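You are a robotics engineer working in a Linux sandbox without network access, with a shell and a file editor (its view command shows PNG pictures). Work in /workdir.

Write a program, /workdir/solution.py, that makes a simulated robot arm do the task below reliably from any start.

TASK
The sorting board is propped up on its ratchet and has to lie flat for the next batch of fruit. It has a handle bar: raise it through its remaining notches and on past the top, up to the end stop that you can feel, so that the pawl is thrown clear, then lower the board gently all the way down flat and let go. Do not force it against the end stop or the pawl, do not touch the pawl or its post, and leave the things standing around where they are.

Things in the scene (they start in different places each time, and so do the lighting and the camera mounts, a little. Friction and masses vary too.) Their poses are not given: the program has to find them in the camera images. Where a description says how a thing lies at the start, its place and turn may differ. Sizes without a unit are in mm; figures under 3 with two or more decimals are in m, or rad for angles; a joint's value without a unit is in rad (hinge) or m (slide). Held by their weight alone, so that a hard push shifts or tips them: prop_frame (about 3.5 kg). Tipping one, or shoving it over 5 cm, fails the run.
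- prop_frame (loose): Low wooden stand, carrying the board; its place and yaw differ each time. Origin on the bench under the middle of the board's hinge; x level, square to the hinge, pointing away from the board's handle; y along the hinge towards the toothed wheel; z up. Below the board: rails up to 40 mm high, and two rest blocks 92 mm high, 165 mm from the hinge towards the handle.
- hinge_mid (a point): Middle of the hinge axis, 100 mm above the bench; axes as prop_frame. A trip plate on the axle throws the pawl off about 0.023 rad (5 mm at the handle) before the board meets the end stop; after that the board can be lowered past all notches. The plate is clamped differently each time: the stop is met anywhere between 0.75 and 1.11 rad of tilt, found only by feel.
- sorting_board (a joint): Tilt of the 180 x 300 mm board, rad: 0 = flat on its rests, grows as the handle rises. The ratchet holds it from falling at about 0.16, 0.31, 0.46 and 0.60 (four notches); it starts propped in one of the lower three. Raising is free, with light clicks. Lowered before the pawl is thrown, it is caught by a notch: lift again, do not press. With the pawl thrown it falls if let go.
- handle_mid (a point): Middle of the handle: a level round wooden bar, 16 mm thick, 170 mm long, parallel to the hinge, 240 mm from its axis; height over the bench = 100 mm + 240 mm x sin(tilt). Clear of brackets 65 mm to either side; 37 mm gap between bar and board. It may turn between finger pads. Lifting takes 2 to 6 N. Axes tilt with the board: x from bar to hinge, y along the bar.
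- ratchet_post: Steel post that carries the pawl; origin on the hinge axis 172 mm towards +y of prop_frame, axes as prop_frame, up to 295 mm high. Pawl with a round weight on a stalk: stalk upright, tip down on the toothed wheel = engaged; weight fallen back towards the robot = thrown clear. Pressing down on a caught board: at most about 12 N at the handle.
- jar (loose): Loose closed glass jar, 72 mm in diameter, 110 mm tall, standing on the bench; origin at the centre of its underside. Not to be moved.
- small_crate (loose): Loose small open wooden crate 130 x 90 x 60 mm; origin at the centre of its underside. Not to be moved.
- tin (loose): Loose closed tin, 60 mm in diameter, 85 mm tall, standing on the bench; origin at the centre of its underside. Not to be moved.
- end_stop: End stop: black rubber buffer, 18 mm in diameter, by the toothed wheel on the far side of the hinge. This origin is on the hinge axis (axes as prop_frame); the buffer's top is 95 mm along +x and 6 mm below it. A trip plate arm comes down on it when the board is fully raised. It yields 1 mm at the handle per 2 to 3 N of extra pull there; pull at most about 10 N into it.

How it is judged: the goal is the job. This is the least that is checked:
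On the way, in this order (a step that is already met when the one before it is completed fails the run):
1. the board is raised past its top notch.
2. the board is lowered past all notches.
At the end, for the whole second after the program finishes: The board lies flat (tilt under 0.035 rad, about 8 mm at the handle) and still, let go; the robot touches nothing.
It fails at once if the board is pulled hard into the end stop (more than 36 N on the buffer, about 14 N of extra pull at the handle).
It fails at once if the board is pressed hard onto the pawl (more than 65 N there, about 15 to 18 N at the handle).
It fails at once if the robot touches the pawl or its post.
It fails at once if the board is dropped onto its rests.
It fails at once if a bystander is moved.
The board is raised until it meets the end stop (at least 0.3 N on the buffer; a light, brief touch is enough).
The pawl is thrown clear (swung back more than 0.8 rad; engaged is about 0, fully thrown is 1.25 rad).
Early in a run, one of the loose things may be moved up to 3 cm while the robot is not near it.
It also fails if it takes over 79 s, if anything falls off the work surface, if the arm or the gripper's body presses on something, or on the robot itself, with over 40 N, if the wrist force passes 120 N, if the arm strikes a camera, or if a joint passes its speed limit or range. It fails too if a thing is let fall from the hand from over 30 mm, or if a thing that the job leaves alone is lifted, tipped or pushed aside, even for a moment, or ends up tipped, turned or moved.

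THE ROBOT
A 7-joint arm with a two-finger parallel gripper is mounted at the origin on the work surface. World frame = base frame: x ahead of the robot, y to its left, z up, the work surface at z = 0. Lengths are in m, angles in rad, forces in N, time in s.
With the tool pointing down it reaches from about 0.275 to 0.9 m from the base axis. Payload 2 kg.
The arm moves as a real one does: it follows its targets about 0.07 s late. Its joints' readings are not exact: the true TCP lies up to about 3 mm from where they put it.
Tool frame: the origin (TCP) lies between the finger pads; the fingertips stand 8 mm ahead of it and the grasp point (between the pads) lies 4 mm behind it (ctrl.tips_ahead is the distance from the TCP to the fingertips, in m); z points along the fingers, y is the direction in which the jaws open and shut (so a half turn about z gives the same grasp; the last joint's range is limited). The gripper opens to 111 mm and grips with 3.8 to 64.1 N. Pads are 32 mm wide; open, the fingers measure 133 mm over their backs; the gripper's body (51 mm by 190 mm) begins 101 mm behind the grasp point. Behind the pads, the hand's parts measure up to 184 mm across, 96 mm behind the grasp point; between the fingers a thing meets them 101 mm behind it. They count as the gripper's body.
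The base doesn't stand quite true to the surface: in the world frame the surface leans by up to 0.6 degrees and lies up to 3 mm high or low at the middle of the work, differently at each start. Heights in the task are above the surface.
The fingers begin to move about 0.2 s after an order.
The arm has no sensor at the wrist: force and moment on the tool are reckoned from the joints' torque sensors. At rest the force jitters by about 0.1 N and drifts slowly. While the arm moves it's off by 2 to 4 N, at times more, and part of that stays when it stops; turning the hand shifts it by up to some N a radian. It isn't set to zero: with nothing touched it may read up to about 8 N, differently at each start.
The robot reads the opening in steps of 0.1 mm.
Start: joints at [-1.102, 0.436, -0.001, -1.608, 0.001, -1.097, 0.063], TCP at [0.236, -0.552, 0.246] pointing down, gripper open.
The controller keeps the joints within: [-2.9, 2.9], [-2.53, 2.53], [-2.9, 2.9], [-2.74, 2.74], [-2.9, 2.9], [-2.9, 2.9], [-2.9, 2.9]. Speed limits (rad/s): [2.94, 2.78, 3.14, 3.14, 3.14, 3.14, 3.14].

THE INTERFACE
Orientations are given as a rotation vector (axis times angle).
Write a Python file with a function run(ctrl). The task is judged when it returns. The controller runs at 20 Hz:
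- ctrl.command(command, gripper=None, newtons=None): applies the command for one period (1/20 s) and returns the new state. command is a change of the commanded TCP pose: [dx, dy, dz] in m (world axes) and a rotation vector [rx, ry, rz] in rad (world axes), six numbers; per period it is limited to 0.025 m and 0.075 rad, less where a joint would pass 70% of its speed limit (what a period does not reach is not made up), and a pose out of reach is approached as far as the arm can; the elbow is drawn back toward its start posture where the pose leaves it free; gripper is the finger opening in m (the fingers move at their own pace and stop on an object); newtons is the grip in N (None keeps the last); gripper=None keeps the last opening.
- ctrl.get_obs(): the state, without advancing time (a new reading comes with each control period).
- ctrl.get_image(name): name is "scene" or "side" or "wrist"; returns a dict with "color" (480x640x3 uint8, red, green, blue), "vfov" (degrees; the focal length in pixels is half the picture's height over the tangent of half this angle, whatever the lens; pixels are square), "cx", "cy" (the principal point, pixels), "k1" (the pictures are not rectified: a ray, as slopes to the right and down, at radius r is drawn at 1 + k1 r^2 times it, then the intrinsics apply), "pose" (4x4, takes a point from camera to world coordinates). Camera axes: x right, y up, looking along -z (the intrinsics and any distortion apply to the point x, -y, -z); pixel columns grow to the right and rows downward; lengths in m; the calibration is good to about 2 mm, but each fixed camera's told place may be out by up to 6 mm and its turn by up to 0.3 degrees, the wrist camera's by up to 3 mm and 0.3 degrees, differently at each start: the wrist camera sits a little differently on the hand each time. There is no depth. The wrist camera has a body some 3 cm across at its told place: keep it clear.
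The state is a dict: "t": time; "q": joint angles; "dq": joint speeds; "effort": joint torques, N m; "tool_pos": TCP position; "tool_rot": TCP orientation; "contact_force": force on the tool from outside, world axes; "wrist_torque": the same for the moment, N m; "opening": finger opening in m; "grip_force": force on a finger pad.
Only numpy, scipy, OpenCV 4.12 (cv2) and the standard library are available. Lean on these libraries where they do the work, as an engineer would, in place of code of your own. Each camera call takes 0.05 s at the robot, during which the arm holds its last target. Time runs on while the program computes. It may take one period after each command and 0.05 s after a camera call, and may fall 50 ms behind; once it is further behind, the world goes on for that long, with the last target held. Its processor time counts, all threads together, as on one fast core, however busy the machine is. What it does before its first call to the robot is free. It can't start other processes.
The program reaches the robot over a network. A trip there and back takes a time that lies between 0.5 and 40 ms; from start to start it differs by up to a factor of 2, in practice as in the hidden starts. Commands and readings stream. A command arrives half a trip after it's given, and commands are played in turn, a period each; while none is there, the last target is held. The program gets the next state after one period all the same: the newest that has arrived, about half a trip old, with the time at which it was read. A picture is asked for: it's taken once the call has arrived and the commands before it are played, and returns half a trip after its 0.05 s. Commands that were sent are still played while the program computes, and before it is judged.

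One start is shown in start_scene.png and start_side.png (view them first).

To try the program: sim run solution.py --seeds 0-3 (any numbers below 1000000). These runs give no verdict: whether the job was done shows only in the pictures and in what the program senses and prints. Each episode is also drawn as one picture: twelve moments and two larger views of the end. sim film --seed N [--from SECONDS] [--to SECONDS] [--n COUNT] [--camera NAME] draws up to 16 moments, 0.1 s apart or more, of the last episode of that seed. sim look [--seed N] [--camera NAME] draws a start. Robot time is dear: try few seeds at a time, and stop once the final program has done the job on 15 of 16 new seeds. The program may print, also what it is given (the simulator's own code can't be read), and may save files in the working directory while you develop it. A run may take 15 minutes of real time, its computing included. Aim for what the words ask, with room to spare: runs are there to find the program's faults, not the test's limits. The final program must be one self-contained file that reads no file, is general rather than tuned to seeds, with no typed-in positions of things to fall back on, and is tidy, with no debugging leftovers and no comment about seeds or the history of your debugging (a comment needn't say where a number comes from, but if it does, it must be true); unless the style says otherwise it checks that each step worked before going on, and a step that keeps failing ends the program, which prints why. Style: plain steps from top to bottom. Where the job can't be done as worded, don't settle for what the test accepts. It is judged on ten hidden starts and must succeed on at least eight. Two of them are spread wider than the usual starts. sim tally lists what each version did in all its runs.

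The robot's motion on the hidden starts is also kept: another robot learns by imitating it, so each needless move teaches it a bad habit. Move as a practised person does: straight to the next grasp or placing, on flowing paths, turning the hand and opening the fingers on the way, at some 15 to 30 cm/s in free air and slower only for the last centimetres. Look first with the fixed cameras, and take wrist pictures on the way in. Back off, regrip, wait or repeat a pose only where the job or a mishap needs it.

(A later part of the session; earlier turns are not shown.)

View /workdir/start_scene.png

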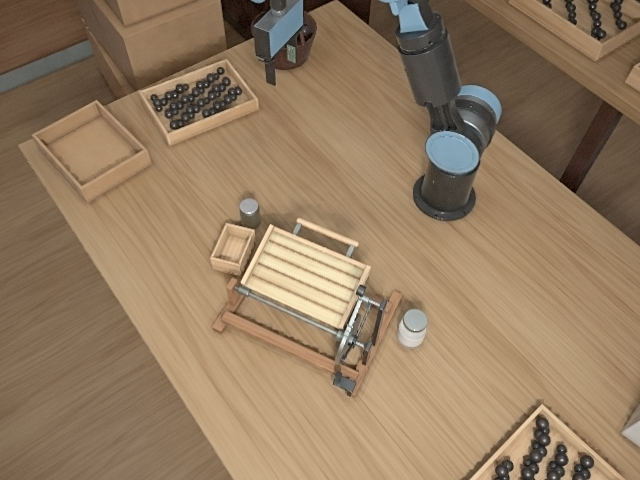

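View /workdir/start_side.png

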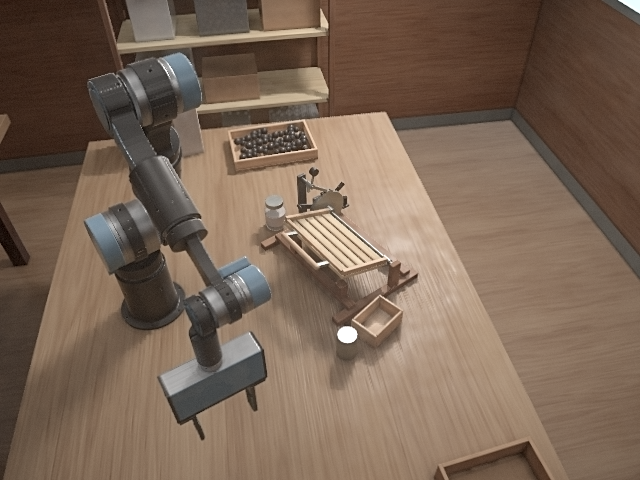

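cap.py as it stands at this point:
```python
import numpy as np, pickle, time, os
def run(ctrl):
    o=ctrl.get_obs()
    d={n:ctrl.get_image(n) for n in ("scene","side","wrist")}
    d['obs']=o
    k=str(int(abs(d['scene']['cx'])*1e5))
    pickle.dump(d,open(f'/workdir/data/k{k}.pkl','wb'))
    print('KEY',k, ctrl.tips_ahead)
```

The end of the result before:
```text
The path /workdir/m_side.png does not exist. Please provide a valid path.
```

```bash
cd /workdir; mv data/s1.pkl data/s11.pkl; sed -i "s/d\['scene'\]\['cx'\])\*1e5/d['scene']['pose'][0,3])*1e8/" cap.py
cat > ren.py <<'E'
import re,os
t=open('out.txt').read()
for s,k in re.findall(r'seed (\d+):.*?KEY (\d+)',t,re.S): os.rename(f'data/k{k}.pkl',f'data/s{s}.pkl')
E
sim run cap.py --seeds 1-10 > out.txt; python3 ren.py; python3 - <<'E'
import pickle,cv2,numpy as np
for cam,(x0,y0,x1,y1) in dict(scene=(160,150,460,420),side=(200,130,500,400)).items():
    ims=[cv2.resize(pickle.load(open(f'data/s{s}.pkl','rb'))[cam]['color'][y0:y1,x0:x1,::-1],None,fx=1.5,fy=1.5,interpolation=cv2.INTER_CUBIC) for s in range(12)]
    cv2.imwrite(f'm_{cam}.png',np.vstack([np.hstack(ims[i:i+4]) for i in (0,4,8)]))
E
```

View /workdir/m_scene.png

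View /workdir/m_side.png

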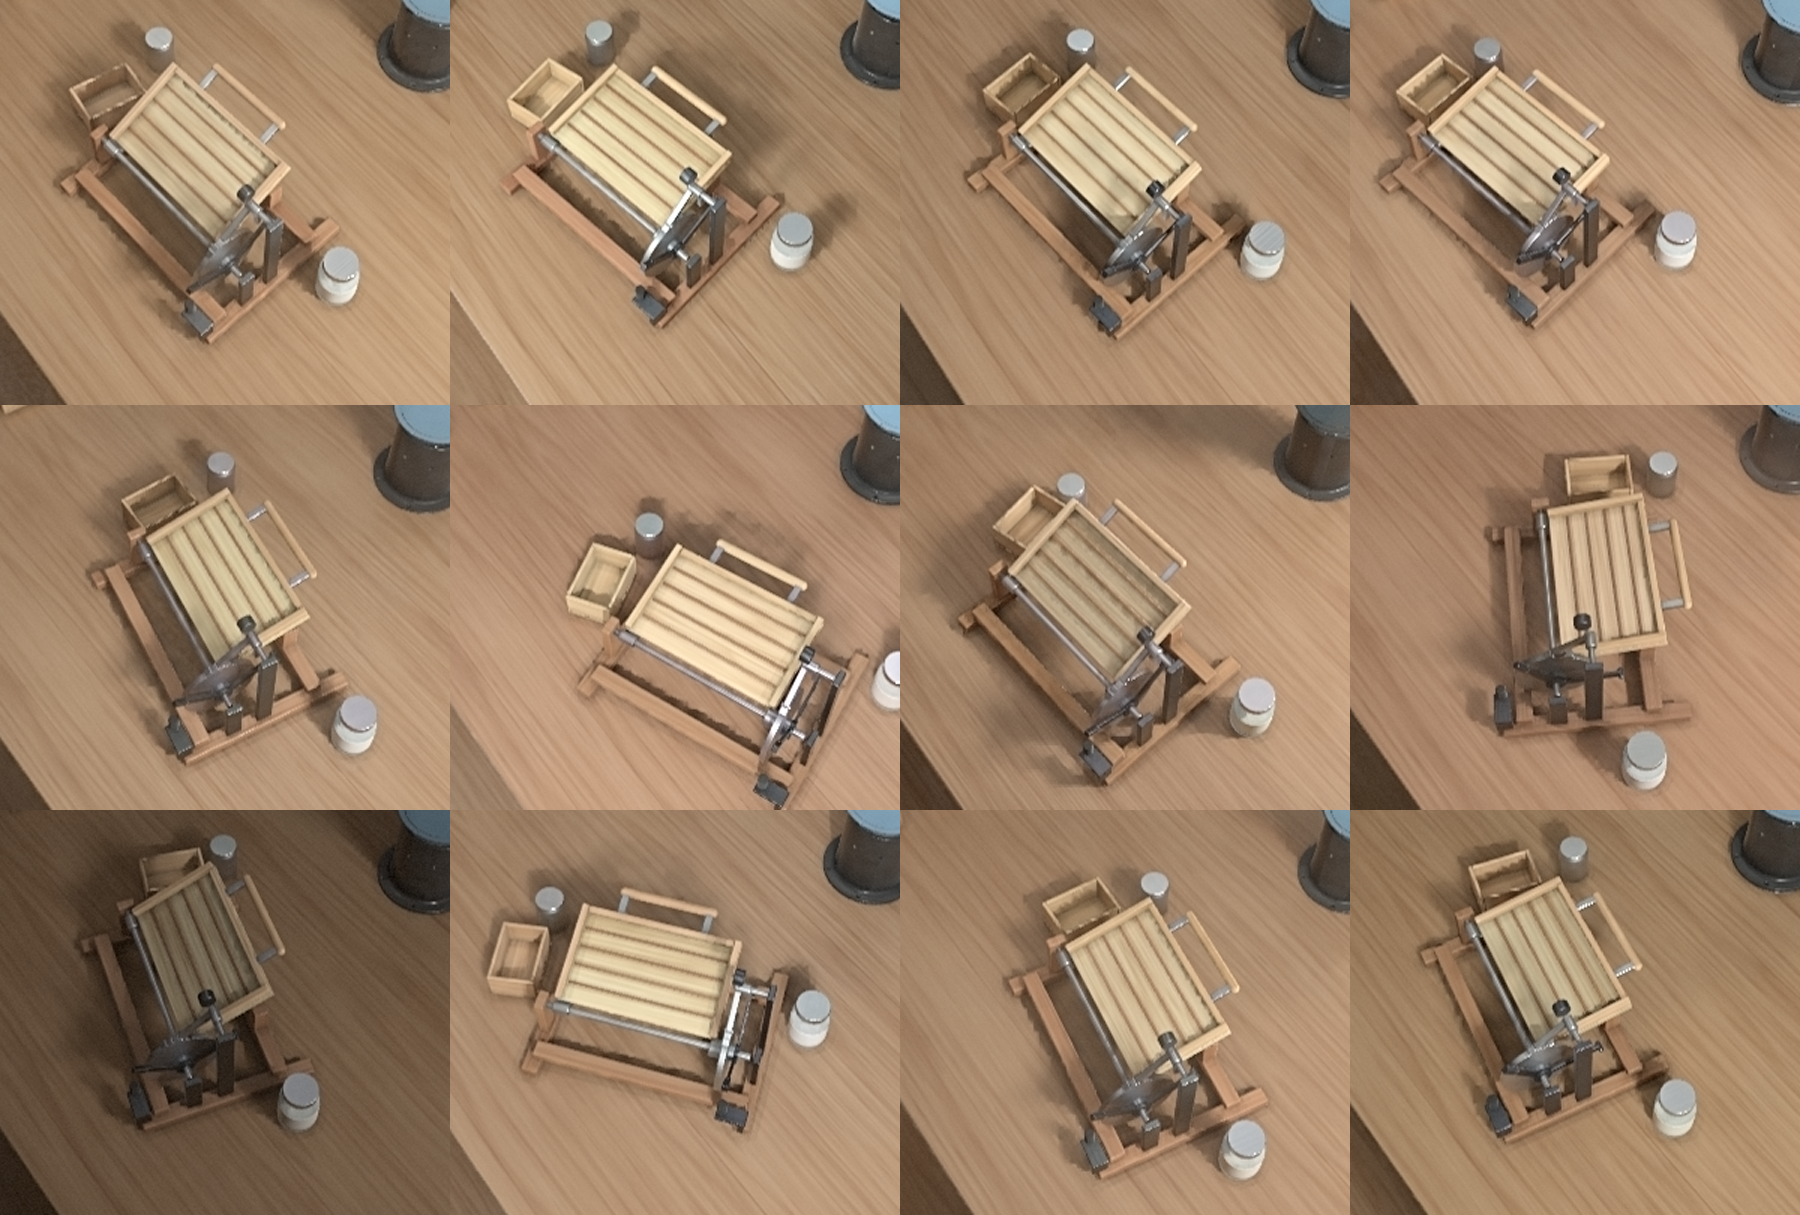

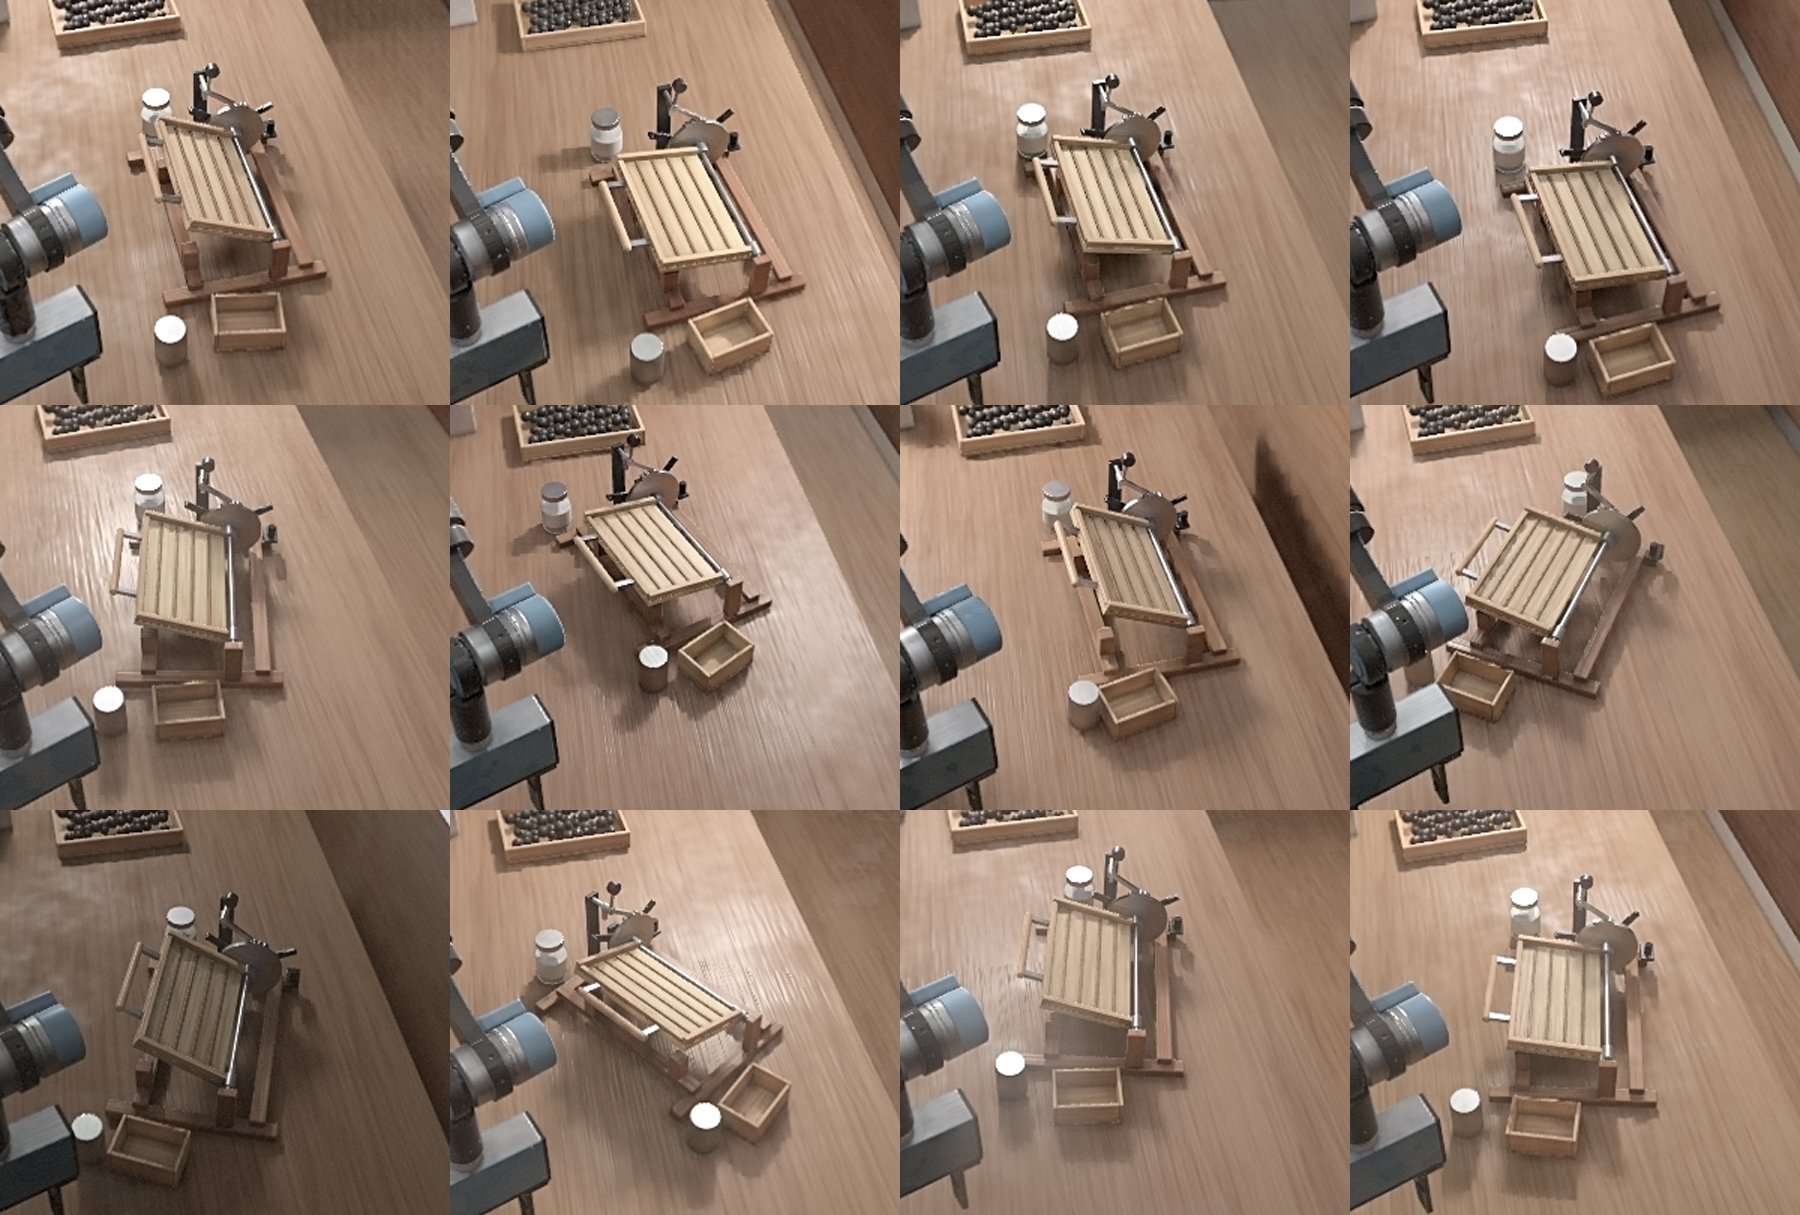

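```bash
cd /workdir; python3 - <<'E'
import pickle,cv2,numpy as np
d=pickle.load(open('data/s9.pkl','rb'))
a=cv2.resize(d['scene']['color'][190:380,190:400,::-1],None,fx=5,fy=5,interpolation=cv2.INTER_CUBIC)
d=pickle.load(open('data/s11.pkl','rb'))
b=cv2.resize(d['side']['color'][160:350,270:430,::-1],None,fx=5,fy=5,interpolation=cv2.INTER_CUBIC)
cv2.imwrite('z.png',np.hstack([a,b]))
from scipy.spatial.transform import Rotation as R
for s in range(4):
    d=pickle.load(open(f'data/s{s}.pkl','rb'));o=d['obs'];T=np.eye(4);T[:3,:3]=R.from_rotvec(o['tool_rot']).as_matrix();T[:3,3]=o['tool_pos']
    print((np.linalg.inv(T)@d['wrist']['pose']).round(4)); print(o['contact_force'])
print(T.round(3))
E
```

View /workdir/z.png

```text
[[-5.000e-04  9.706e-01  2.406e-01  7.630e-02]
 [ 1.000e+00  3.000e-04  1.100e-03  2.370e-02]
 [ 1.000e-03  2.406e-01 -9.706e-01 -1.888e-01]
 [ 0.000e+00  0.000e+00  0.000e+00  1.000e+00]]
[ 2.18695564  2.96394476 -4.88554604]
[[-5.000e-04  9.706e-01  2.406e-01  7.630e-02]
 [ 1.000e+00  3.000e-04  1.100e-03  2.370e-02]
 [ 1.000e-03  2.406e-01 -9.706e-01 -1.888e-01]
 [ 0.000e+00  0.000e+00  0.000e+00  1.000e+00]]
[ 0.09896967 -3.70927886 -1.28364625]
[[-5.000e-04  9.706e-01  2.407e-01  7.630e-02]
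 [ 1.000e+00  3.000e-04  1.100e-03  2.370e-02]
 [ 1.000e-03  2.407e-01 -9.706e-01 -1.888e-01]
 [ 0.000e+00  0.000e+00  0.000e+00  1.000e+00]]
[-0.17459356 -0.68693735 -4.42781021]
[[-5.000e-04  9.706e-01  2.406e-01  7.630e-02]
 [ 1.000e+00  3.000e-04  1.100e-03  2.370e-02]
 [ 1.000e-03  2.406e-01 -9.706e-01 -1.888e-01]
 [ 0.000e+00  0.000e+00  0.000e+00  1.000e+00]]
[1.66765801 0.58068517 1.30304232]
[[ 0.394 -0.919 -0.001  0.236]
 [-0.919 -0.394  0.001 -0.551]
 [-0.002 -0.    -1.     0.246]
 [ 0.     0.     0.     1.   ]]
```

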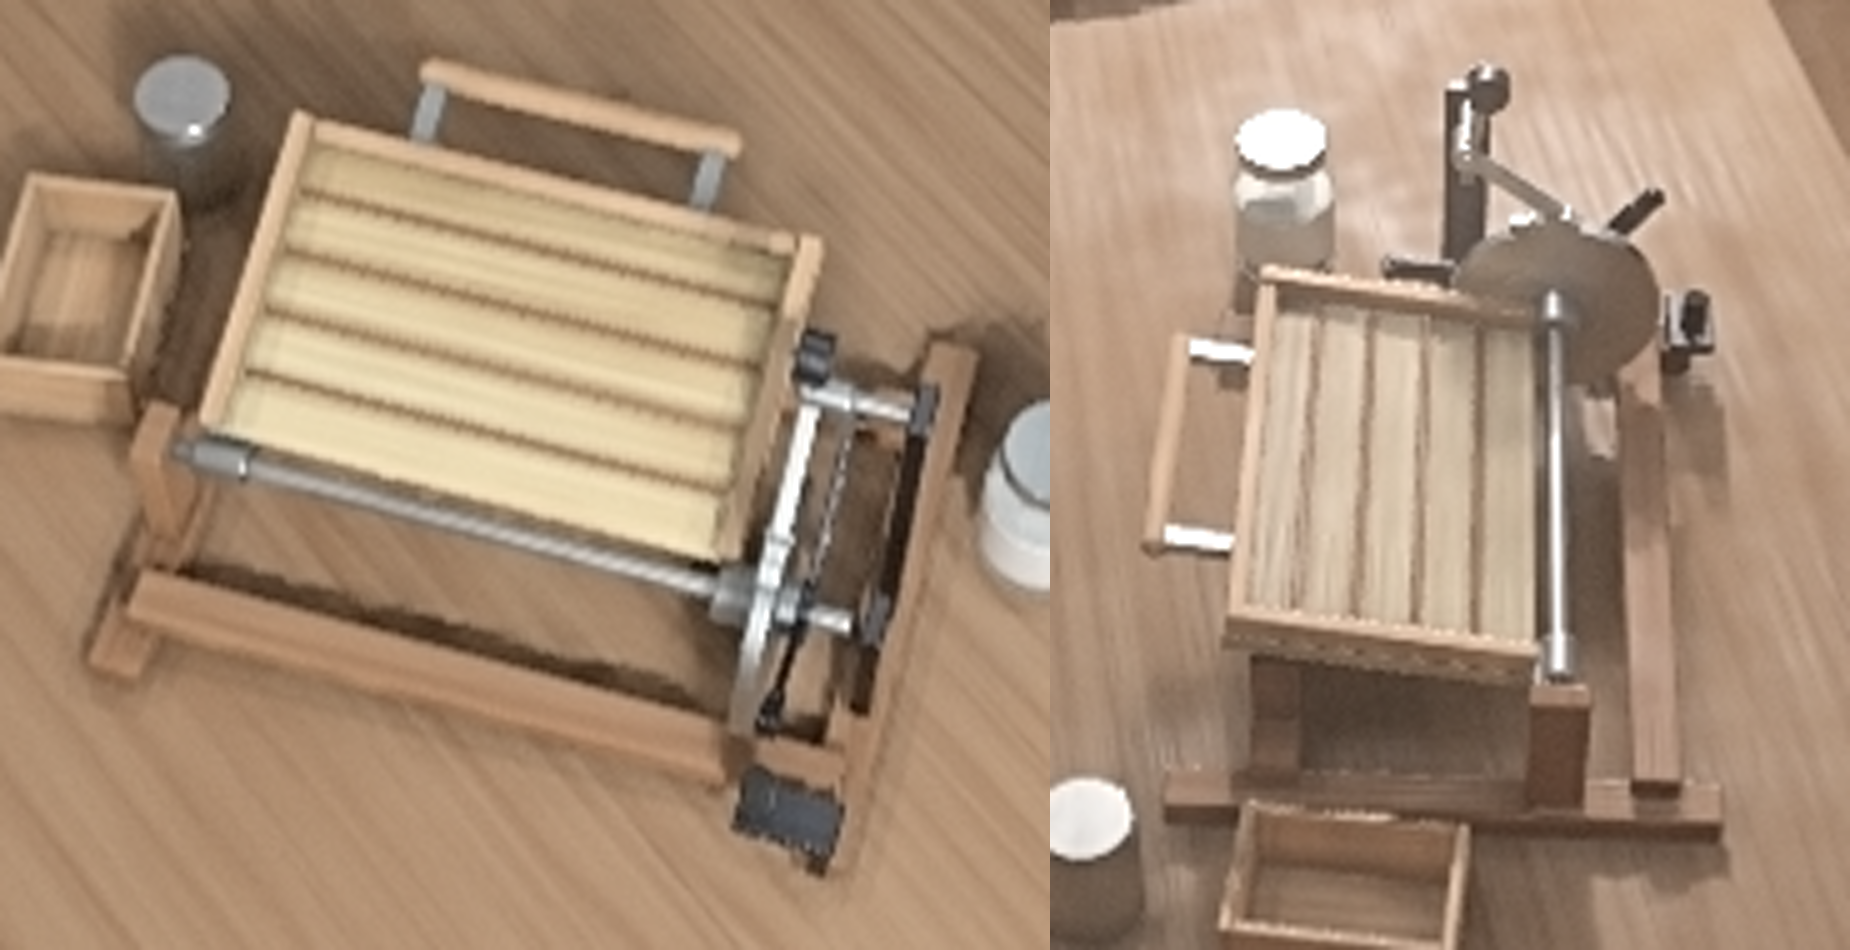

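```bash
cd /workdir; cat > v0.py <<'E'
import numpy as np, cv2, pickle, time
from scipy.spatial.transform import Rotation as R
def project(cam,P):
    T=cam['pose']; c=(P-T[:3,3])@T[:3,:3]
    s=np.stack([c[...,0],-c[...,1]],-1)/-c[...,2:]
    f=240/np.tan(np.radians(cam['vfov'])/2)
    return s*(1+cam['k1']*(s*s).sum(-1,keepdims=True))*f+[cam['cx'],cam['cy']]
def ray(cam,uv):
    f=240/np.tan(np.radians(cam['vfov'])/2); d=(np.array(uv,float)-[cam['cx'],cam['cy']])/f; s=d.copy()
    for _ in range(5): s=d/(1+cam['k1']*(s@s))
    v=cam['pose'][:3,:3]@[s[0],-s[1],-1]; return cam['pose'][:3,3],v/np.linalg.norm(v)
def place(p,P,board=True):
    x,y,z,yaw,t=p[:5]
    return R.from_euler('ZY',[yaw,t if board else 0]).apply(P.reshape(-1,3)).reshape(P.shape)+[x,y,z]
L=[((x,-138,8),(x,138,8)) for x in (-51,-87,-123,-159,-15)]+[((-195,-150,24),(-195,150,24)),((-185,-150,24),(-185,150,24)),((0,-140,0),(0,140,0))]
L+=[((-195,y,24),(-15,y,24)) for y in(-150,-140,140,150)]+[((x,-85,0),(x,85,0)) for x in (-248,-232)]+[((-232,y,0),(-195,y,0)) for y in (-78,-66,66,78)]
L=np.array(L)/1e3
CELL=.004
def coarse(cams):
    xs=np.arange(0.1,1.05,CELL); ys=np.arange(-.55,.55,CELL)
    G=np.stack([*np.meshgrid(xs,ys),np.full((len(ys),len(xs)),.145)],-1)
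    F=[]
    for c in cams:
        im=cv2.remap(cv2.GaussianBlur(c['color'],(0,0),.8),project(c,G).astype('f4'),None,cv2.INTER_LINEAR,borderMode=cv2.BORDER_REPLICATE)
        g=np.log(im.astype('f4')[...,1]+8)
        z=cv2.Sobel(g,-1,1,0,scale=1/8)+1j*cv2.Sobel(g,-1,0,1,scale=1/8)
        z=z*z/(abs(z)**2+.04**2)
        F+=[z.real,z.imag]
    F=cv2.GaussianBlur(np.dstack(F).astype('f4'),(0,0),1.)
    out=[];H=55
    for t in (.16,.31,.46):
      for yaw in np.arange(-1.2,1.21,.06):
        mid=np.array([.52,0,.145]); off=place([0,0,.1,yaw,t],np.array([-.11,0,0]))[:2]
        W=place([*(mid[:2]-off),.1,yaw,t],L)
        T=[]
        for c in cams:
            e=c['pose'][:3,3]; Q=((e+(W-e)*(.145-e[2])/(W[...,2:]-e[2]))-mid)[...,:2]/CELL+H
            tt=np.zeros((2*H+1,2*H+1,2),'f4')
            for a,b in Q:
                n=np.exp(2j*np.arctan2(*(b-a)[::-1]))*-1
                cv2.line(tt,tuple((a*16).astype(int)),tuple((b*16).astype(int)),(n.real,n.imag),1,8,4)
            T.append(tt)
        T=np.dstack(T)
        S=cv2.matchTemplate(F,T,cv2.TM_CCORR)/(T*T).sum()
        _,m,_,(i,j)=cv2.minMaxLoc(S)
        out.append((m,xs[i+H]-off[0],ys[j+H]-off[1],.1,yaw,t))
    return sorted(out,reverse=True)
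if __name__=='__main__':
    tiles=[];P={}
    for s in range(12):
        d=pickle.load(open(f'data/s{s}.pkl','rb'));t0=time.time()
        o=coarse([d['scene'],d['side']]);print(s,round(time.time()-t0,2),np.round(o[0],3),np.round(o[1],3))
        P[s]=o[0][1:]
        im=cv2.resize(d['scene']['color'][...,::-1],None,fx=2,fy=2,interpolation=cv2.INTER_CUBIC)
        for a,b in project(d['scene'],place(o[0][1:],L))*2+.5: cv2.line(im,tuple(a.astype(int)),tuple(b.astype(int)),(255,0,0),1)
        tiles.append(im[350:760,400:850])
    cv2.imwrite('z.png',np.vstack([np.hstack(tiles[i:i+4]) for i in (0,4,8)]))
    pickle.dump(P,open('P0.pkl','wb'))
E
python3 v0.py
```

View /workdir/z.png

```text
0 1.72 [ 0.516  0.666 -0.04   0.1    0.06   0.46 ] [ 0.495  0.666 -0.03   0.1    0.12   0.46 ]
1 1.98 [ 0.496  0.699 -0.063  0.1    0.18   0.16 ] [ 0.47   0.7   -0.069  0.1    0.12   0.16 ]
2 1.99 [ 0.508  0.664 -0.017  0.1    0.12   0.31 ] [ 0.493  0.665 -0.028  0.1    0.06   0.31 ]
3 1.66 [ 0.538  0.715 -0.107  0.1    0.18   0.16 ] [ 0.533  0.716 -0.117  0.1    0.12   0.16 ]
4 1.47 [ 0.528  0.631 -0.021  0.1   -0.18   0.31 ] [ 0.517  0.626 -0.031  0.1   -0.24   0.31 ]
5 1.87 [0.6   0.654 0.156 0.1   0.36  0.16 ] [0.552 0.655 0.162 0.1   0.42  0.16 ]
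6 1.85 [0.526 0.71  0.028 0.1   0.06  0.46 ] [0.497 0.71  0.034 0.1   0.12  0.46 ]
7 1.76 [ 0.545  0.605 -0.022  0.1   -0.54   0.16 ] [ 0.541  0.602 -0.027  0.1   -0.6    0.16 ]
8 1.93 [ 0.518  0.644 -0.101  0.1   -0.3    0.31 ] [ 0.515  0.638 -0.103  0.1   -0.3    0.46 ]
9 1.96 [0.533 0.651 0.05  0.1   0.66  0.31 ] [0.526 0.654 0.045 0.1   0.6   0.31 ]
10 1.58 [ 0.511  0.659  0.019  0.1   -0.18   0.31 ] [ 0.49   0.658  0.013  0.1   -0.24   0.31 ]
11 1.61 [ 0.525  0.677 -0.06   0.1   -0.24   0.16 ] [ 0.506  0.679 -0.053  0.1   -0.18   0.16 ]
```

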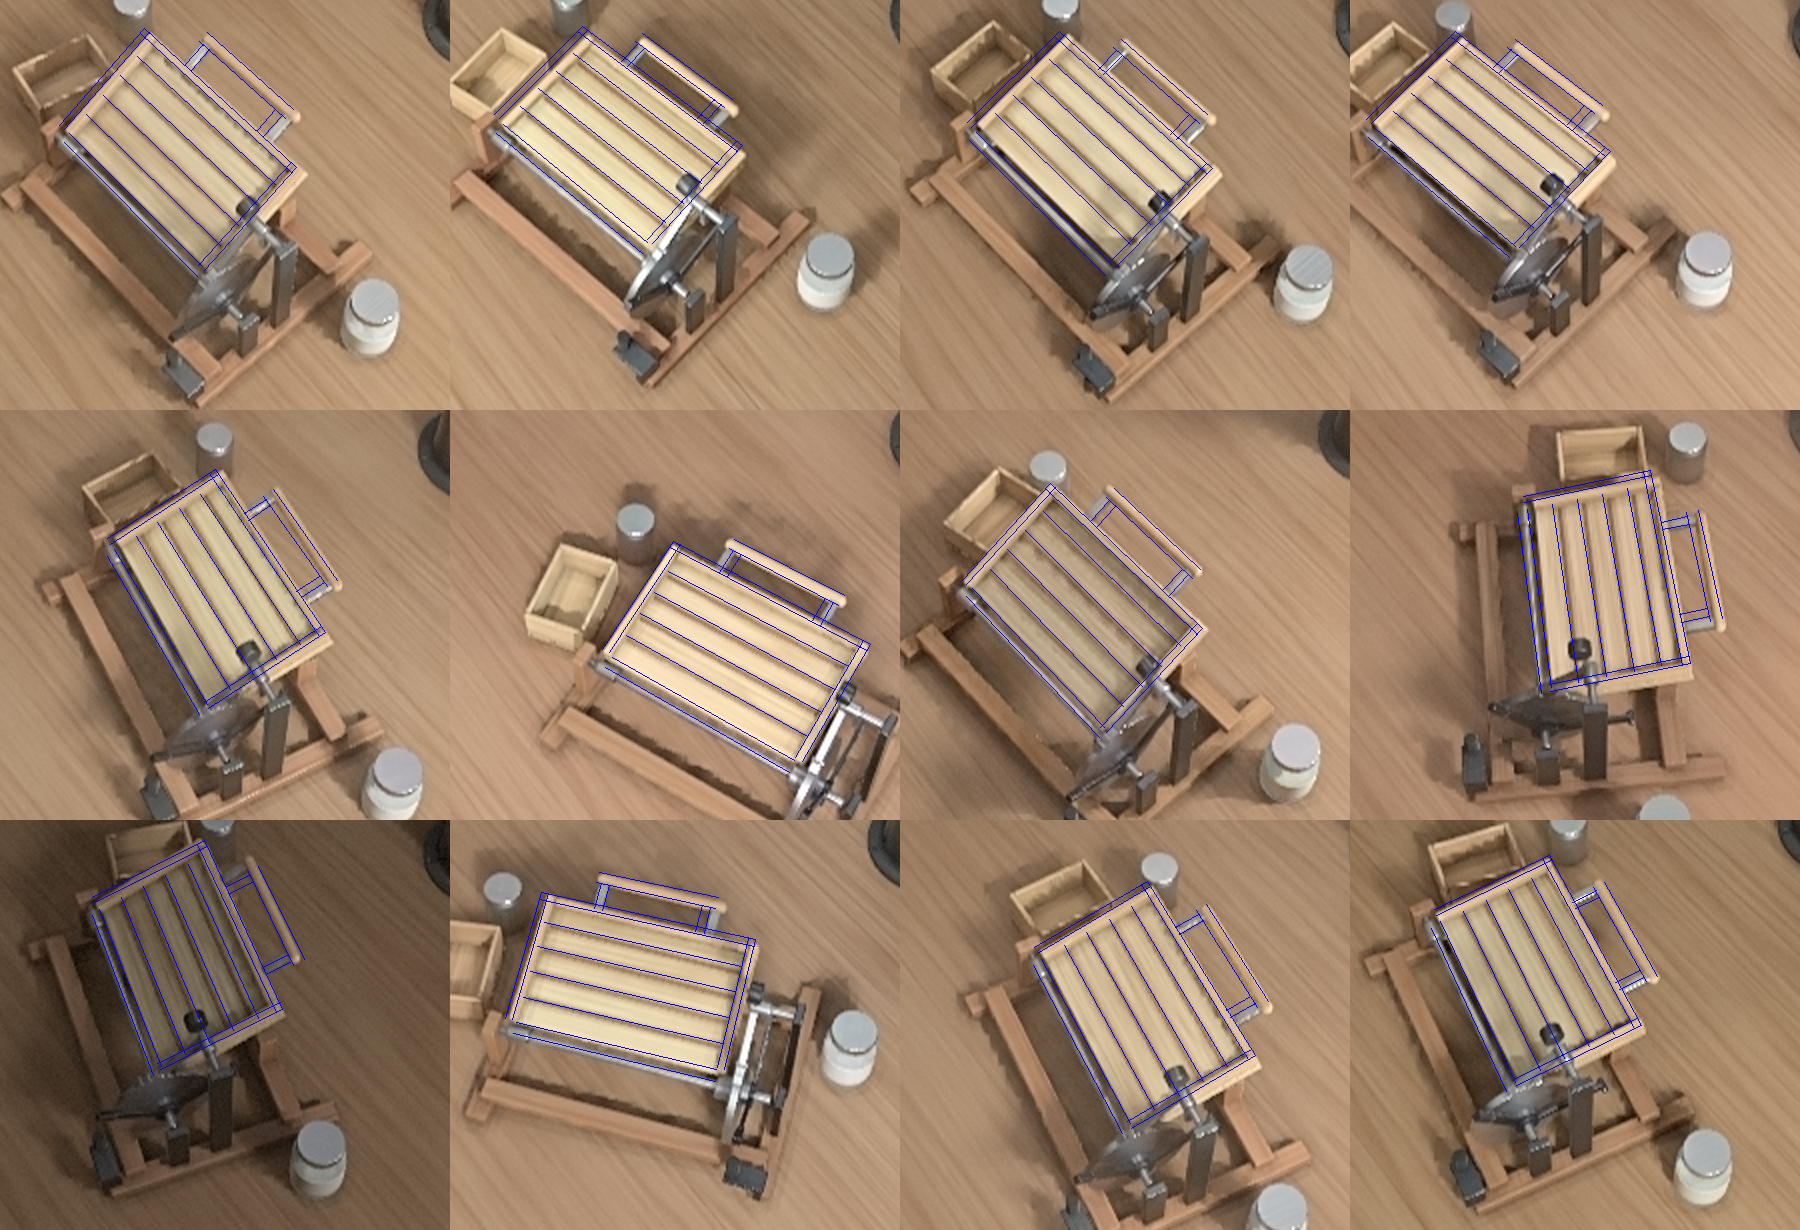

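```bash
cd /workdir; cat v0.py | sed '/^if __name__/,$d' > hover.py; cat >> hover.py <<'E'
def run(ctrl):
    o=ctrl.get_obs(); cams=[ctrl.get_image(n) for n in ('scene','side')]
    p=coarse(cams)[0][1:]; print(p, ctrl.get_obs()['t'])
    pos=o['tool_pos'].copy(); rot=R.from_rotvec(o['tool_rot']); log=[]; pics=[]
    h=place(p,np.array([-.24,0,0]))
    def ori(a): return R.from_euler('ZY',[p[3],-a])*R.from_matrix(np.array([[0,-1,0],[-1,0,0],[0,0,-1]]).T)
    def go(P,Q,T):
        nonlocal pos,rot
        n=int(T*20); s=np.linspace(0,1,n+1); s=np.diff(s**3*(10-15*s+6*s*s)); d=P-pos; w=(Q*rot.inv()).as_rotvec()
        for k in s: log.append(ctrl.command(np.r_[d*k,w*k]))
        for k in range(5): log.append(ctrl.command(np.zeros(6)))
        pos,rot=P,Q
        pics.append(ctrl.get_image('wrist')); print(np.round(log[-1]['tool_pos']-P,4),log[-1]['q'].round(2),log[-1]['contact_force'].round(1))
    F=R.from_euler('Z',p[3])
    go(h+F.apply([0,-.1,.2]),ori(0),3)
    go(h+F.apply([0.1,0,.25]),ori(-.4),2)
    go(h+F.apply([0,0,.12]),ori(0),2)
    go(h+F.apply([-.03,0,.07]),ori(.3),2)
    go(h+F.apply([-.03,0,.07]),ori(.5),1)
    pickle.dump(dict(p=p,cams=cams,pics=pics,log=log),open(f'/workdir/data/h{int(p[0]*1000)}.pkl','wb'))
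E
sim run hover.py --seeds 1; ls data pics
```

```text
seed 1: ran (14.07 s, 0.97 s of it while the program computed)
  peaks (forces smoothed over 0.04 s; joint_speed as a share of its limit): {'wrist_N': 0.46, 'joint_speed': 0.3}
  printed:
    (np.float64(0.6988405069707212), np.float64(-0.06255828326412138), 0.1, np.float64(0.18000000000000127), 0.16) 1.1083
    [-0.0003 -0.0005  0.0004] [-0.38  0.22  0.06 -1.67 -0.02 -1.24  1.08] [-1.3 -2.7 -2.3]
    [-0.0003 -0.0006  0.001 ] [-0.11  0.53  0.14 -1.17 -0.14 -1.84  1.4 ] [ 0.  -2.9 -2.3]
    [-0.0003 -0.0004  0.0007] [-0.1   0.23 -0.05 -1.89  0.01 -1.03  1.24] [-1.  -3.4 -0.6]
    [-0.0002 -0.0005  0.0005] [-0.17  0.12 -0.11 -2.19  0.26 -0.58  0.92] [-0.3 -3.8 -1. ]
    [-0.0003 -0.      0.0005] [-0.3   0.07 -0.09 -2.29  0.67 -0.44  0.44] [-2.5 -4.   0.1]
seed 1 drawn, picture: /workdir/pics/film_23_1.png
1 run
data:
h698.pkl
s0.pkl
s1.pkl
s10.pkl
s11.pkl
s2.pkl
s3.pkl
s4.pkl
s5.pkl
s6.pkl
s7.pkl
s8.pkl
s9.pkl

pics:
film_23_1.png
look_1.png
look_2.png
look_3.png
```

View /workdir/pics/film_23_1.png

```bash
cd /workdir; python3 - <<'E'
import pickle,cv2,numpy as np
d=pickle.load(open('data/h698.pkl','rb'))
I=[p['color'][...,::-1] for p in d['pics']];I.append(I[0]*0)
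cv2.imwrite('z.png',np.vstack([np.hstack(I[:3]),np.hstack(I[3:])]))
E
```

View /workdir/z.png

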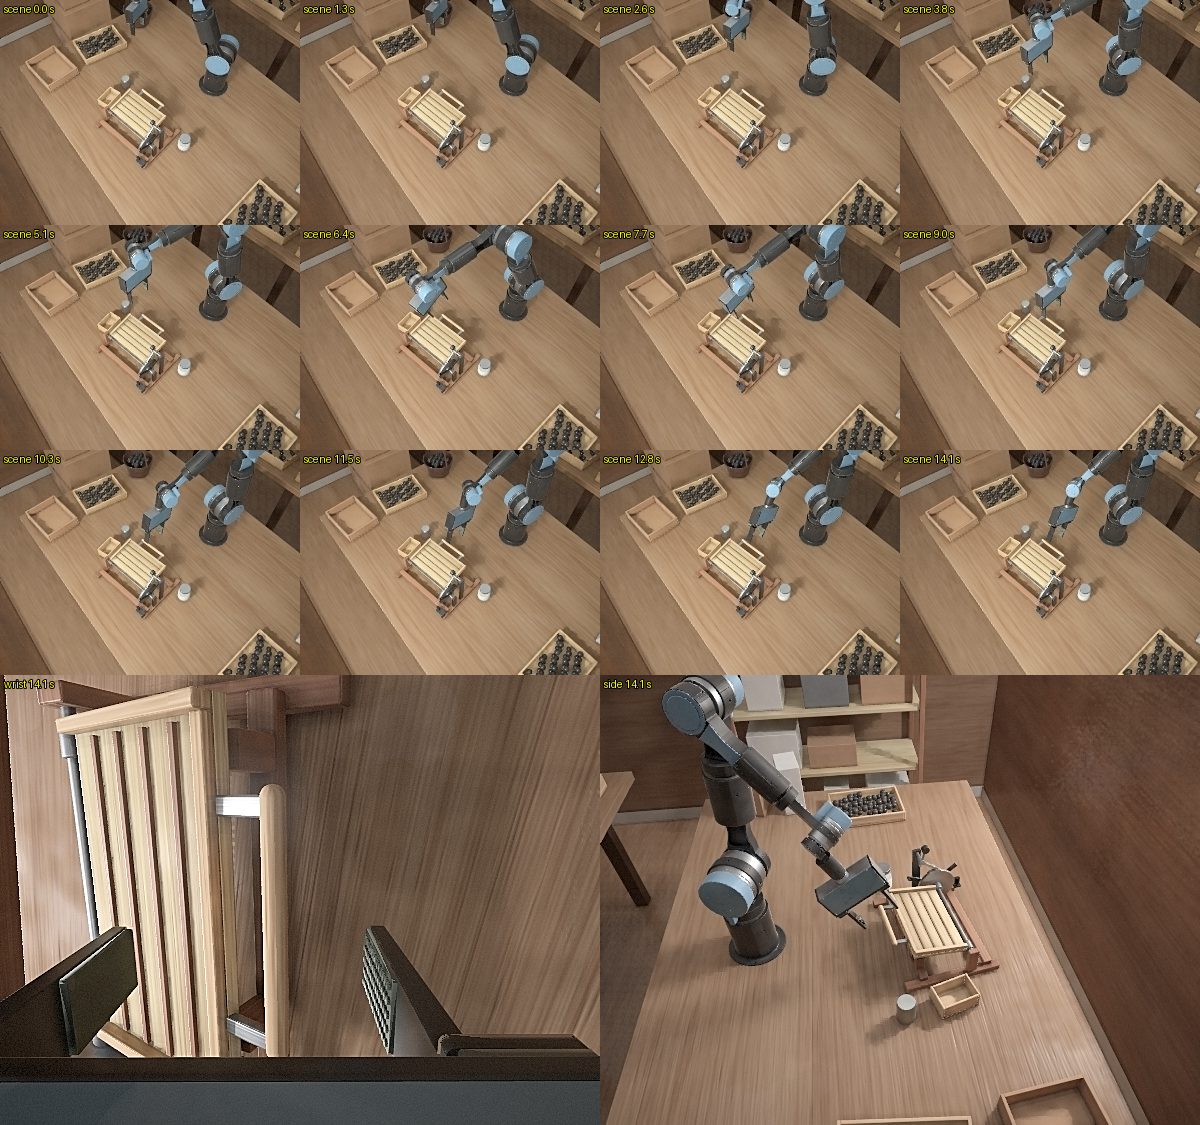

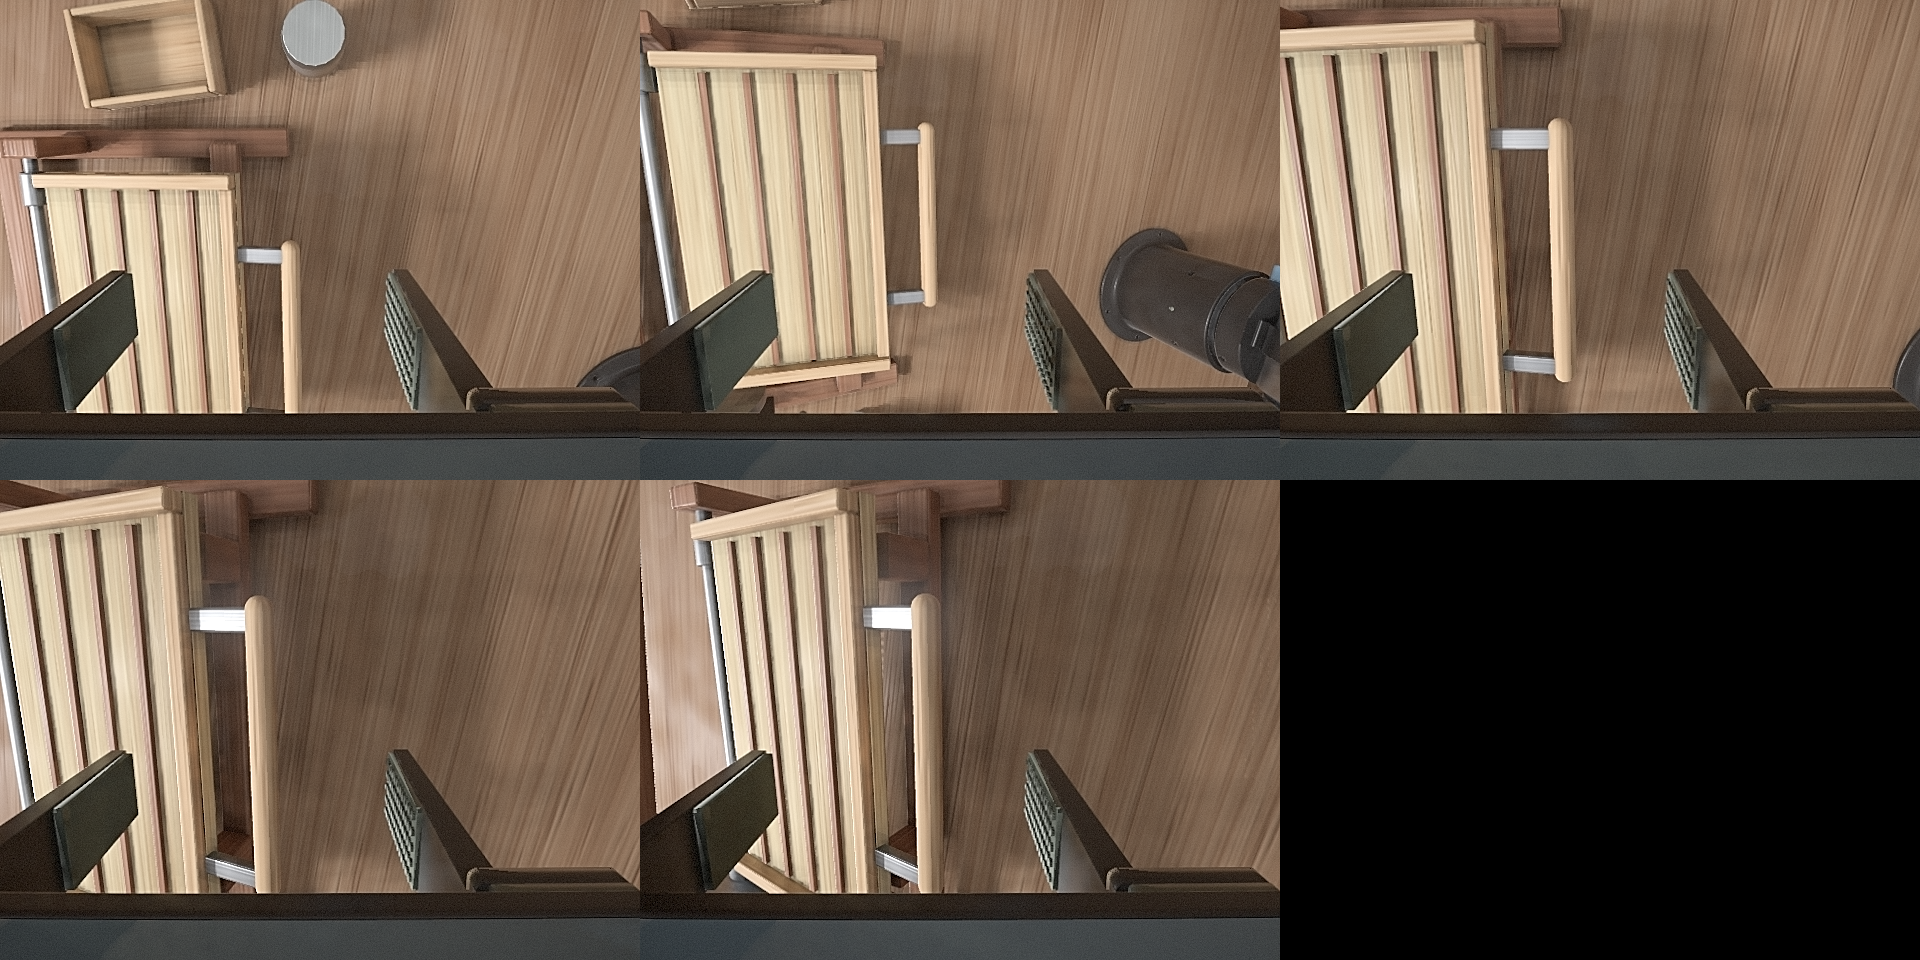

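```bash
cd /workdir; cat > kin.py <<'E'
import pickle,numpy as np
from scipy.spatial.transform import Rotation as R
from scipy.optimize import least_squares
ax=np.array([[0,0,1],[0,1,0],[0,0,1],[0,-1,0],[0,0,1],[0,-1,0],[0,0,1.]])
def fk(q,a):
    q=np.atleast_2d(q); Rm=R.identity(len(q)); p=np.zeros((len(q),3)); ps=[]
    for i in range(7):
        Rm=Rm*R.from_rotvec(q[:,i:i+1]*ax[i]); p=p+Rm.apply(a[3*i:3*i+3]); ps.append(p)
    return p,Rm,ps
if __name__=='__main__':
    d=pickle.load(open('data/h698.pkl','rb'));q=np.array([o['q'] for o in d['log']]);P=np.array([o['tool_pos'] for o in d['log']]);Q=R.from_rotvec([o['tool_rot'] for o in d['log']])
    print((fk(q,np.zeros(21))[1].inv()*Q).as_rotvec()[::40].round(3))
    r=least_squares(lambda a:np.r_[(fk(q,a)[0]-P).ravel(),a*1e-3*np.tile([3,3,.1],7)],np.zeros(21));print(r.x.reshape(7,3).round(4),np.abs(r.fun).max());np.save('kin.npy',r.x)
    import cv2
    F=np.array([o['contact_force'] for o in d['log']]); print(F[::5].round(1))
    I=[cv2.resize(d['pics'][i]['color'][:420,:330,::-1],None,fx=2.5,fy=2.5,interpolation=cv2.INTER_CUBIC) for i in (1,3)]
    cv2.imwrite('z.png',np.hstack(I))
E
python3 kin.py
```

View /workdir/z.png

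```text
[[-0.    -0.    -3.142]
 [-0.    -0.     3.142]
 [ 0.     0.     3.142]
 [-0.    -0.     3.142]
 [-0.    -0.     3.142]
 [-0.    -0.     3.142]]
[[ 0.      0.045   0.3076]
 [ 0.      0.045   0.2641]
 [-0.     -0.039   0.2641]
 [ 0.     -0.039   0.2111]
 [ 0.     -0.025   0.2111]
 [-0.     -0.025   0.1736]
 [-0.     -0.      0.1736]] 0.00013499064153413043
[[-0.  -3.7 -1.2]
 [-0.1 -4.2 -1.1]
 [ 0.2 -3.9 -1.5]
 [-0.2 -4.5 -0.9]
 [-0.9 -3.9 -2.4]
 [-0.3 -2.4 -1.8]
 [-0.6 -4.  -1.7]
 [-1.1 -3.8 -1.4]
 [ 0.2 -3.7 -1.7]
 [-0.8 -3.6 -0.8]
 [-0.3 -3.3 -2.1]
 [-1.  -2.8 -1.8]
 [-1.1 -2.9 -2. ]
 [-1.3 -3.  -2.3]
 [-1.3 -3.1 -2.4]
 [-1.1 -4.9 -1.5]
 [-0.6 -2.9 -1.2]
 [-0.3 -4.1 -1.5]
 [-0.2 -3.8 -1. ]
 [-1.2 -3.6 -1.7]
 [-0.3 -3.3 -2.2]
 [-0.4 -3.3 -2.7]
 [ 0.2 -2.9 -2.4]
 [ 1.1 -3.5 -1.9]
 [ 0.4 -3.6 -0.8]
 [ 0.3 -3.1 -0.9]
 [ 0.7 -3.6 -0.3]
 [-0.2 -3.2 -0.3]
 [-0.4 -4.2 -0.9]
 [-1.  -3.7 -0.7]
 [-1.  -3.4 -0.3]
 [-0.9 -3.6 -0.4]
 [-1.1 -3.4 -0.4]
 [-0.3 -3.5  0.2]
 [-1.7 -3.4 -0.6]
 [-0.3 -4.   0. ]
 [-0.7 -4.2 -0.5]
 [-0.8 -3.4 -0.9]
 [-0.2 -3.8 -0.5]
 [-0.2 -3.6 -1. ]
 [-0.3 -4.  -0.9]
 [-0.5 -4.2 -1.3]
 [-1.2 -4.8 -1.2]
 [-2.  -4.3 -0.9]
 [-2.2 -4.3 -0.4]]
```

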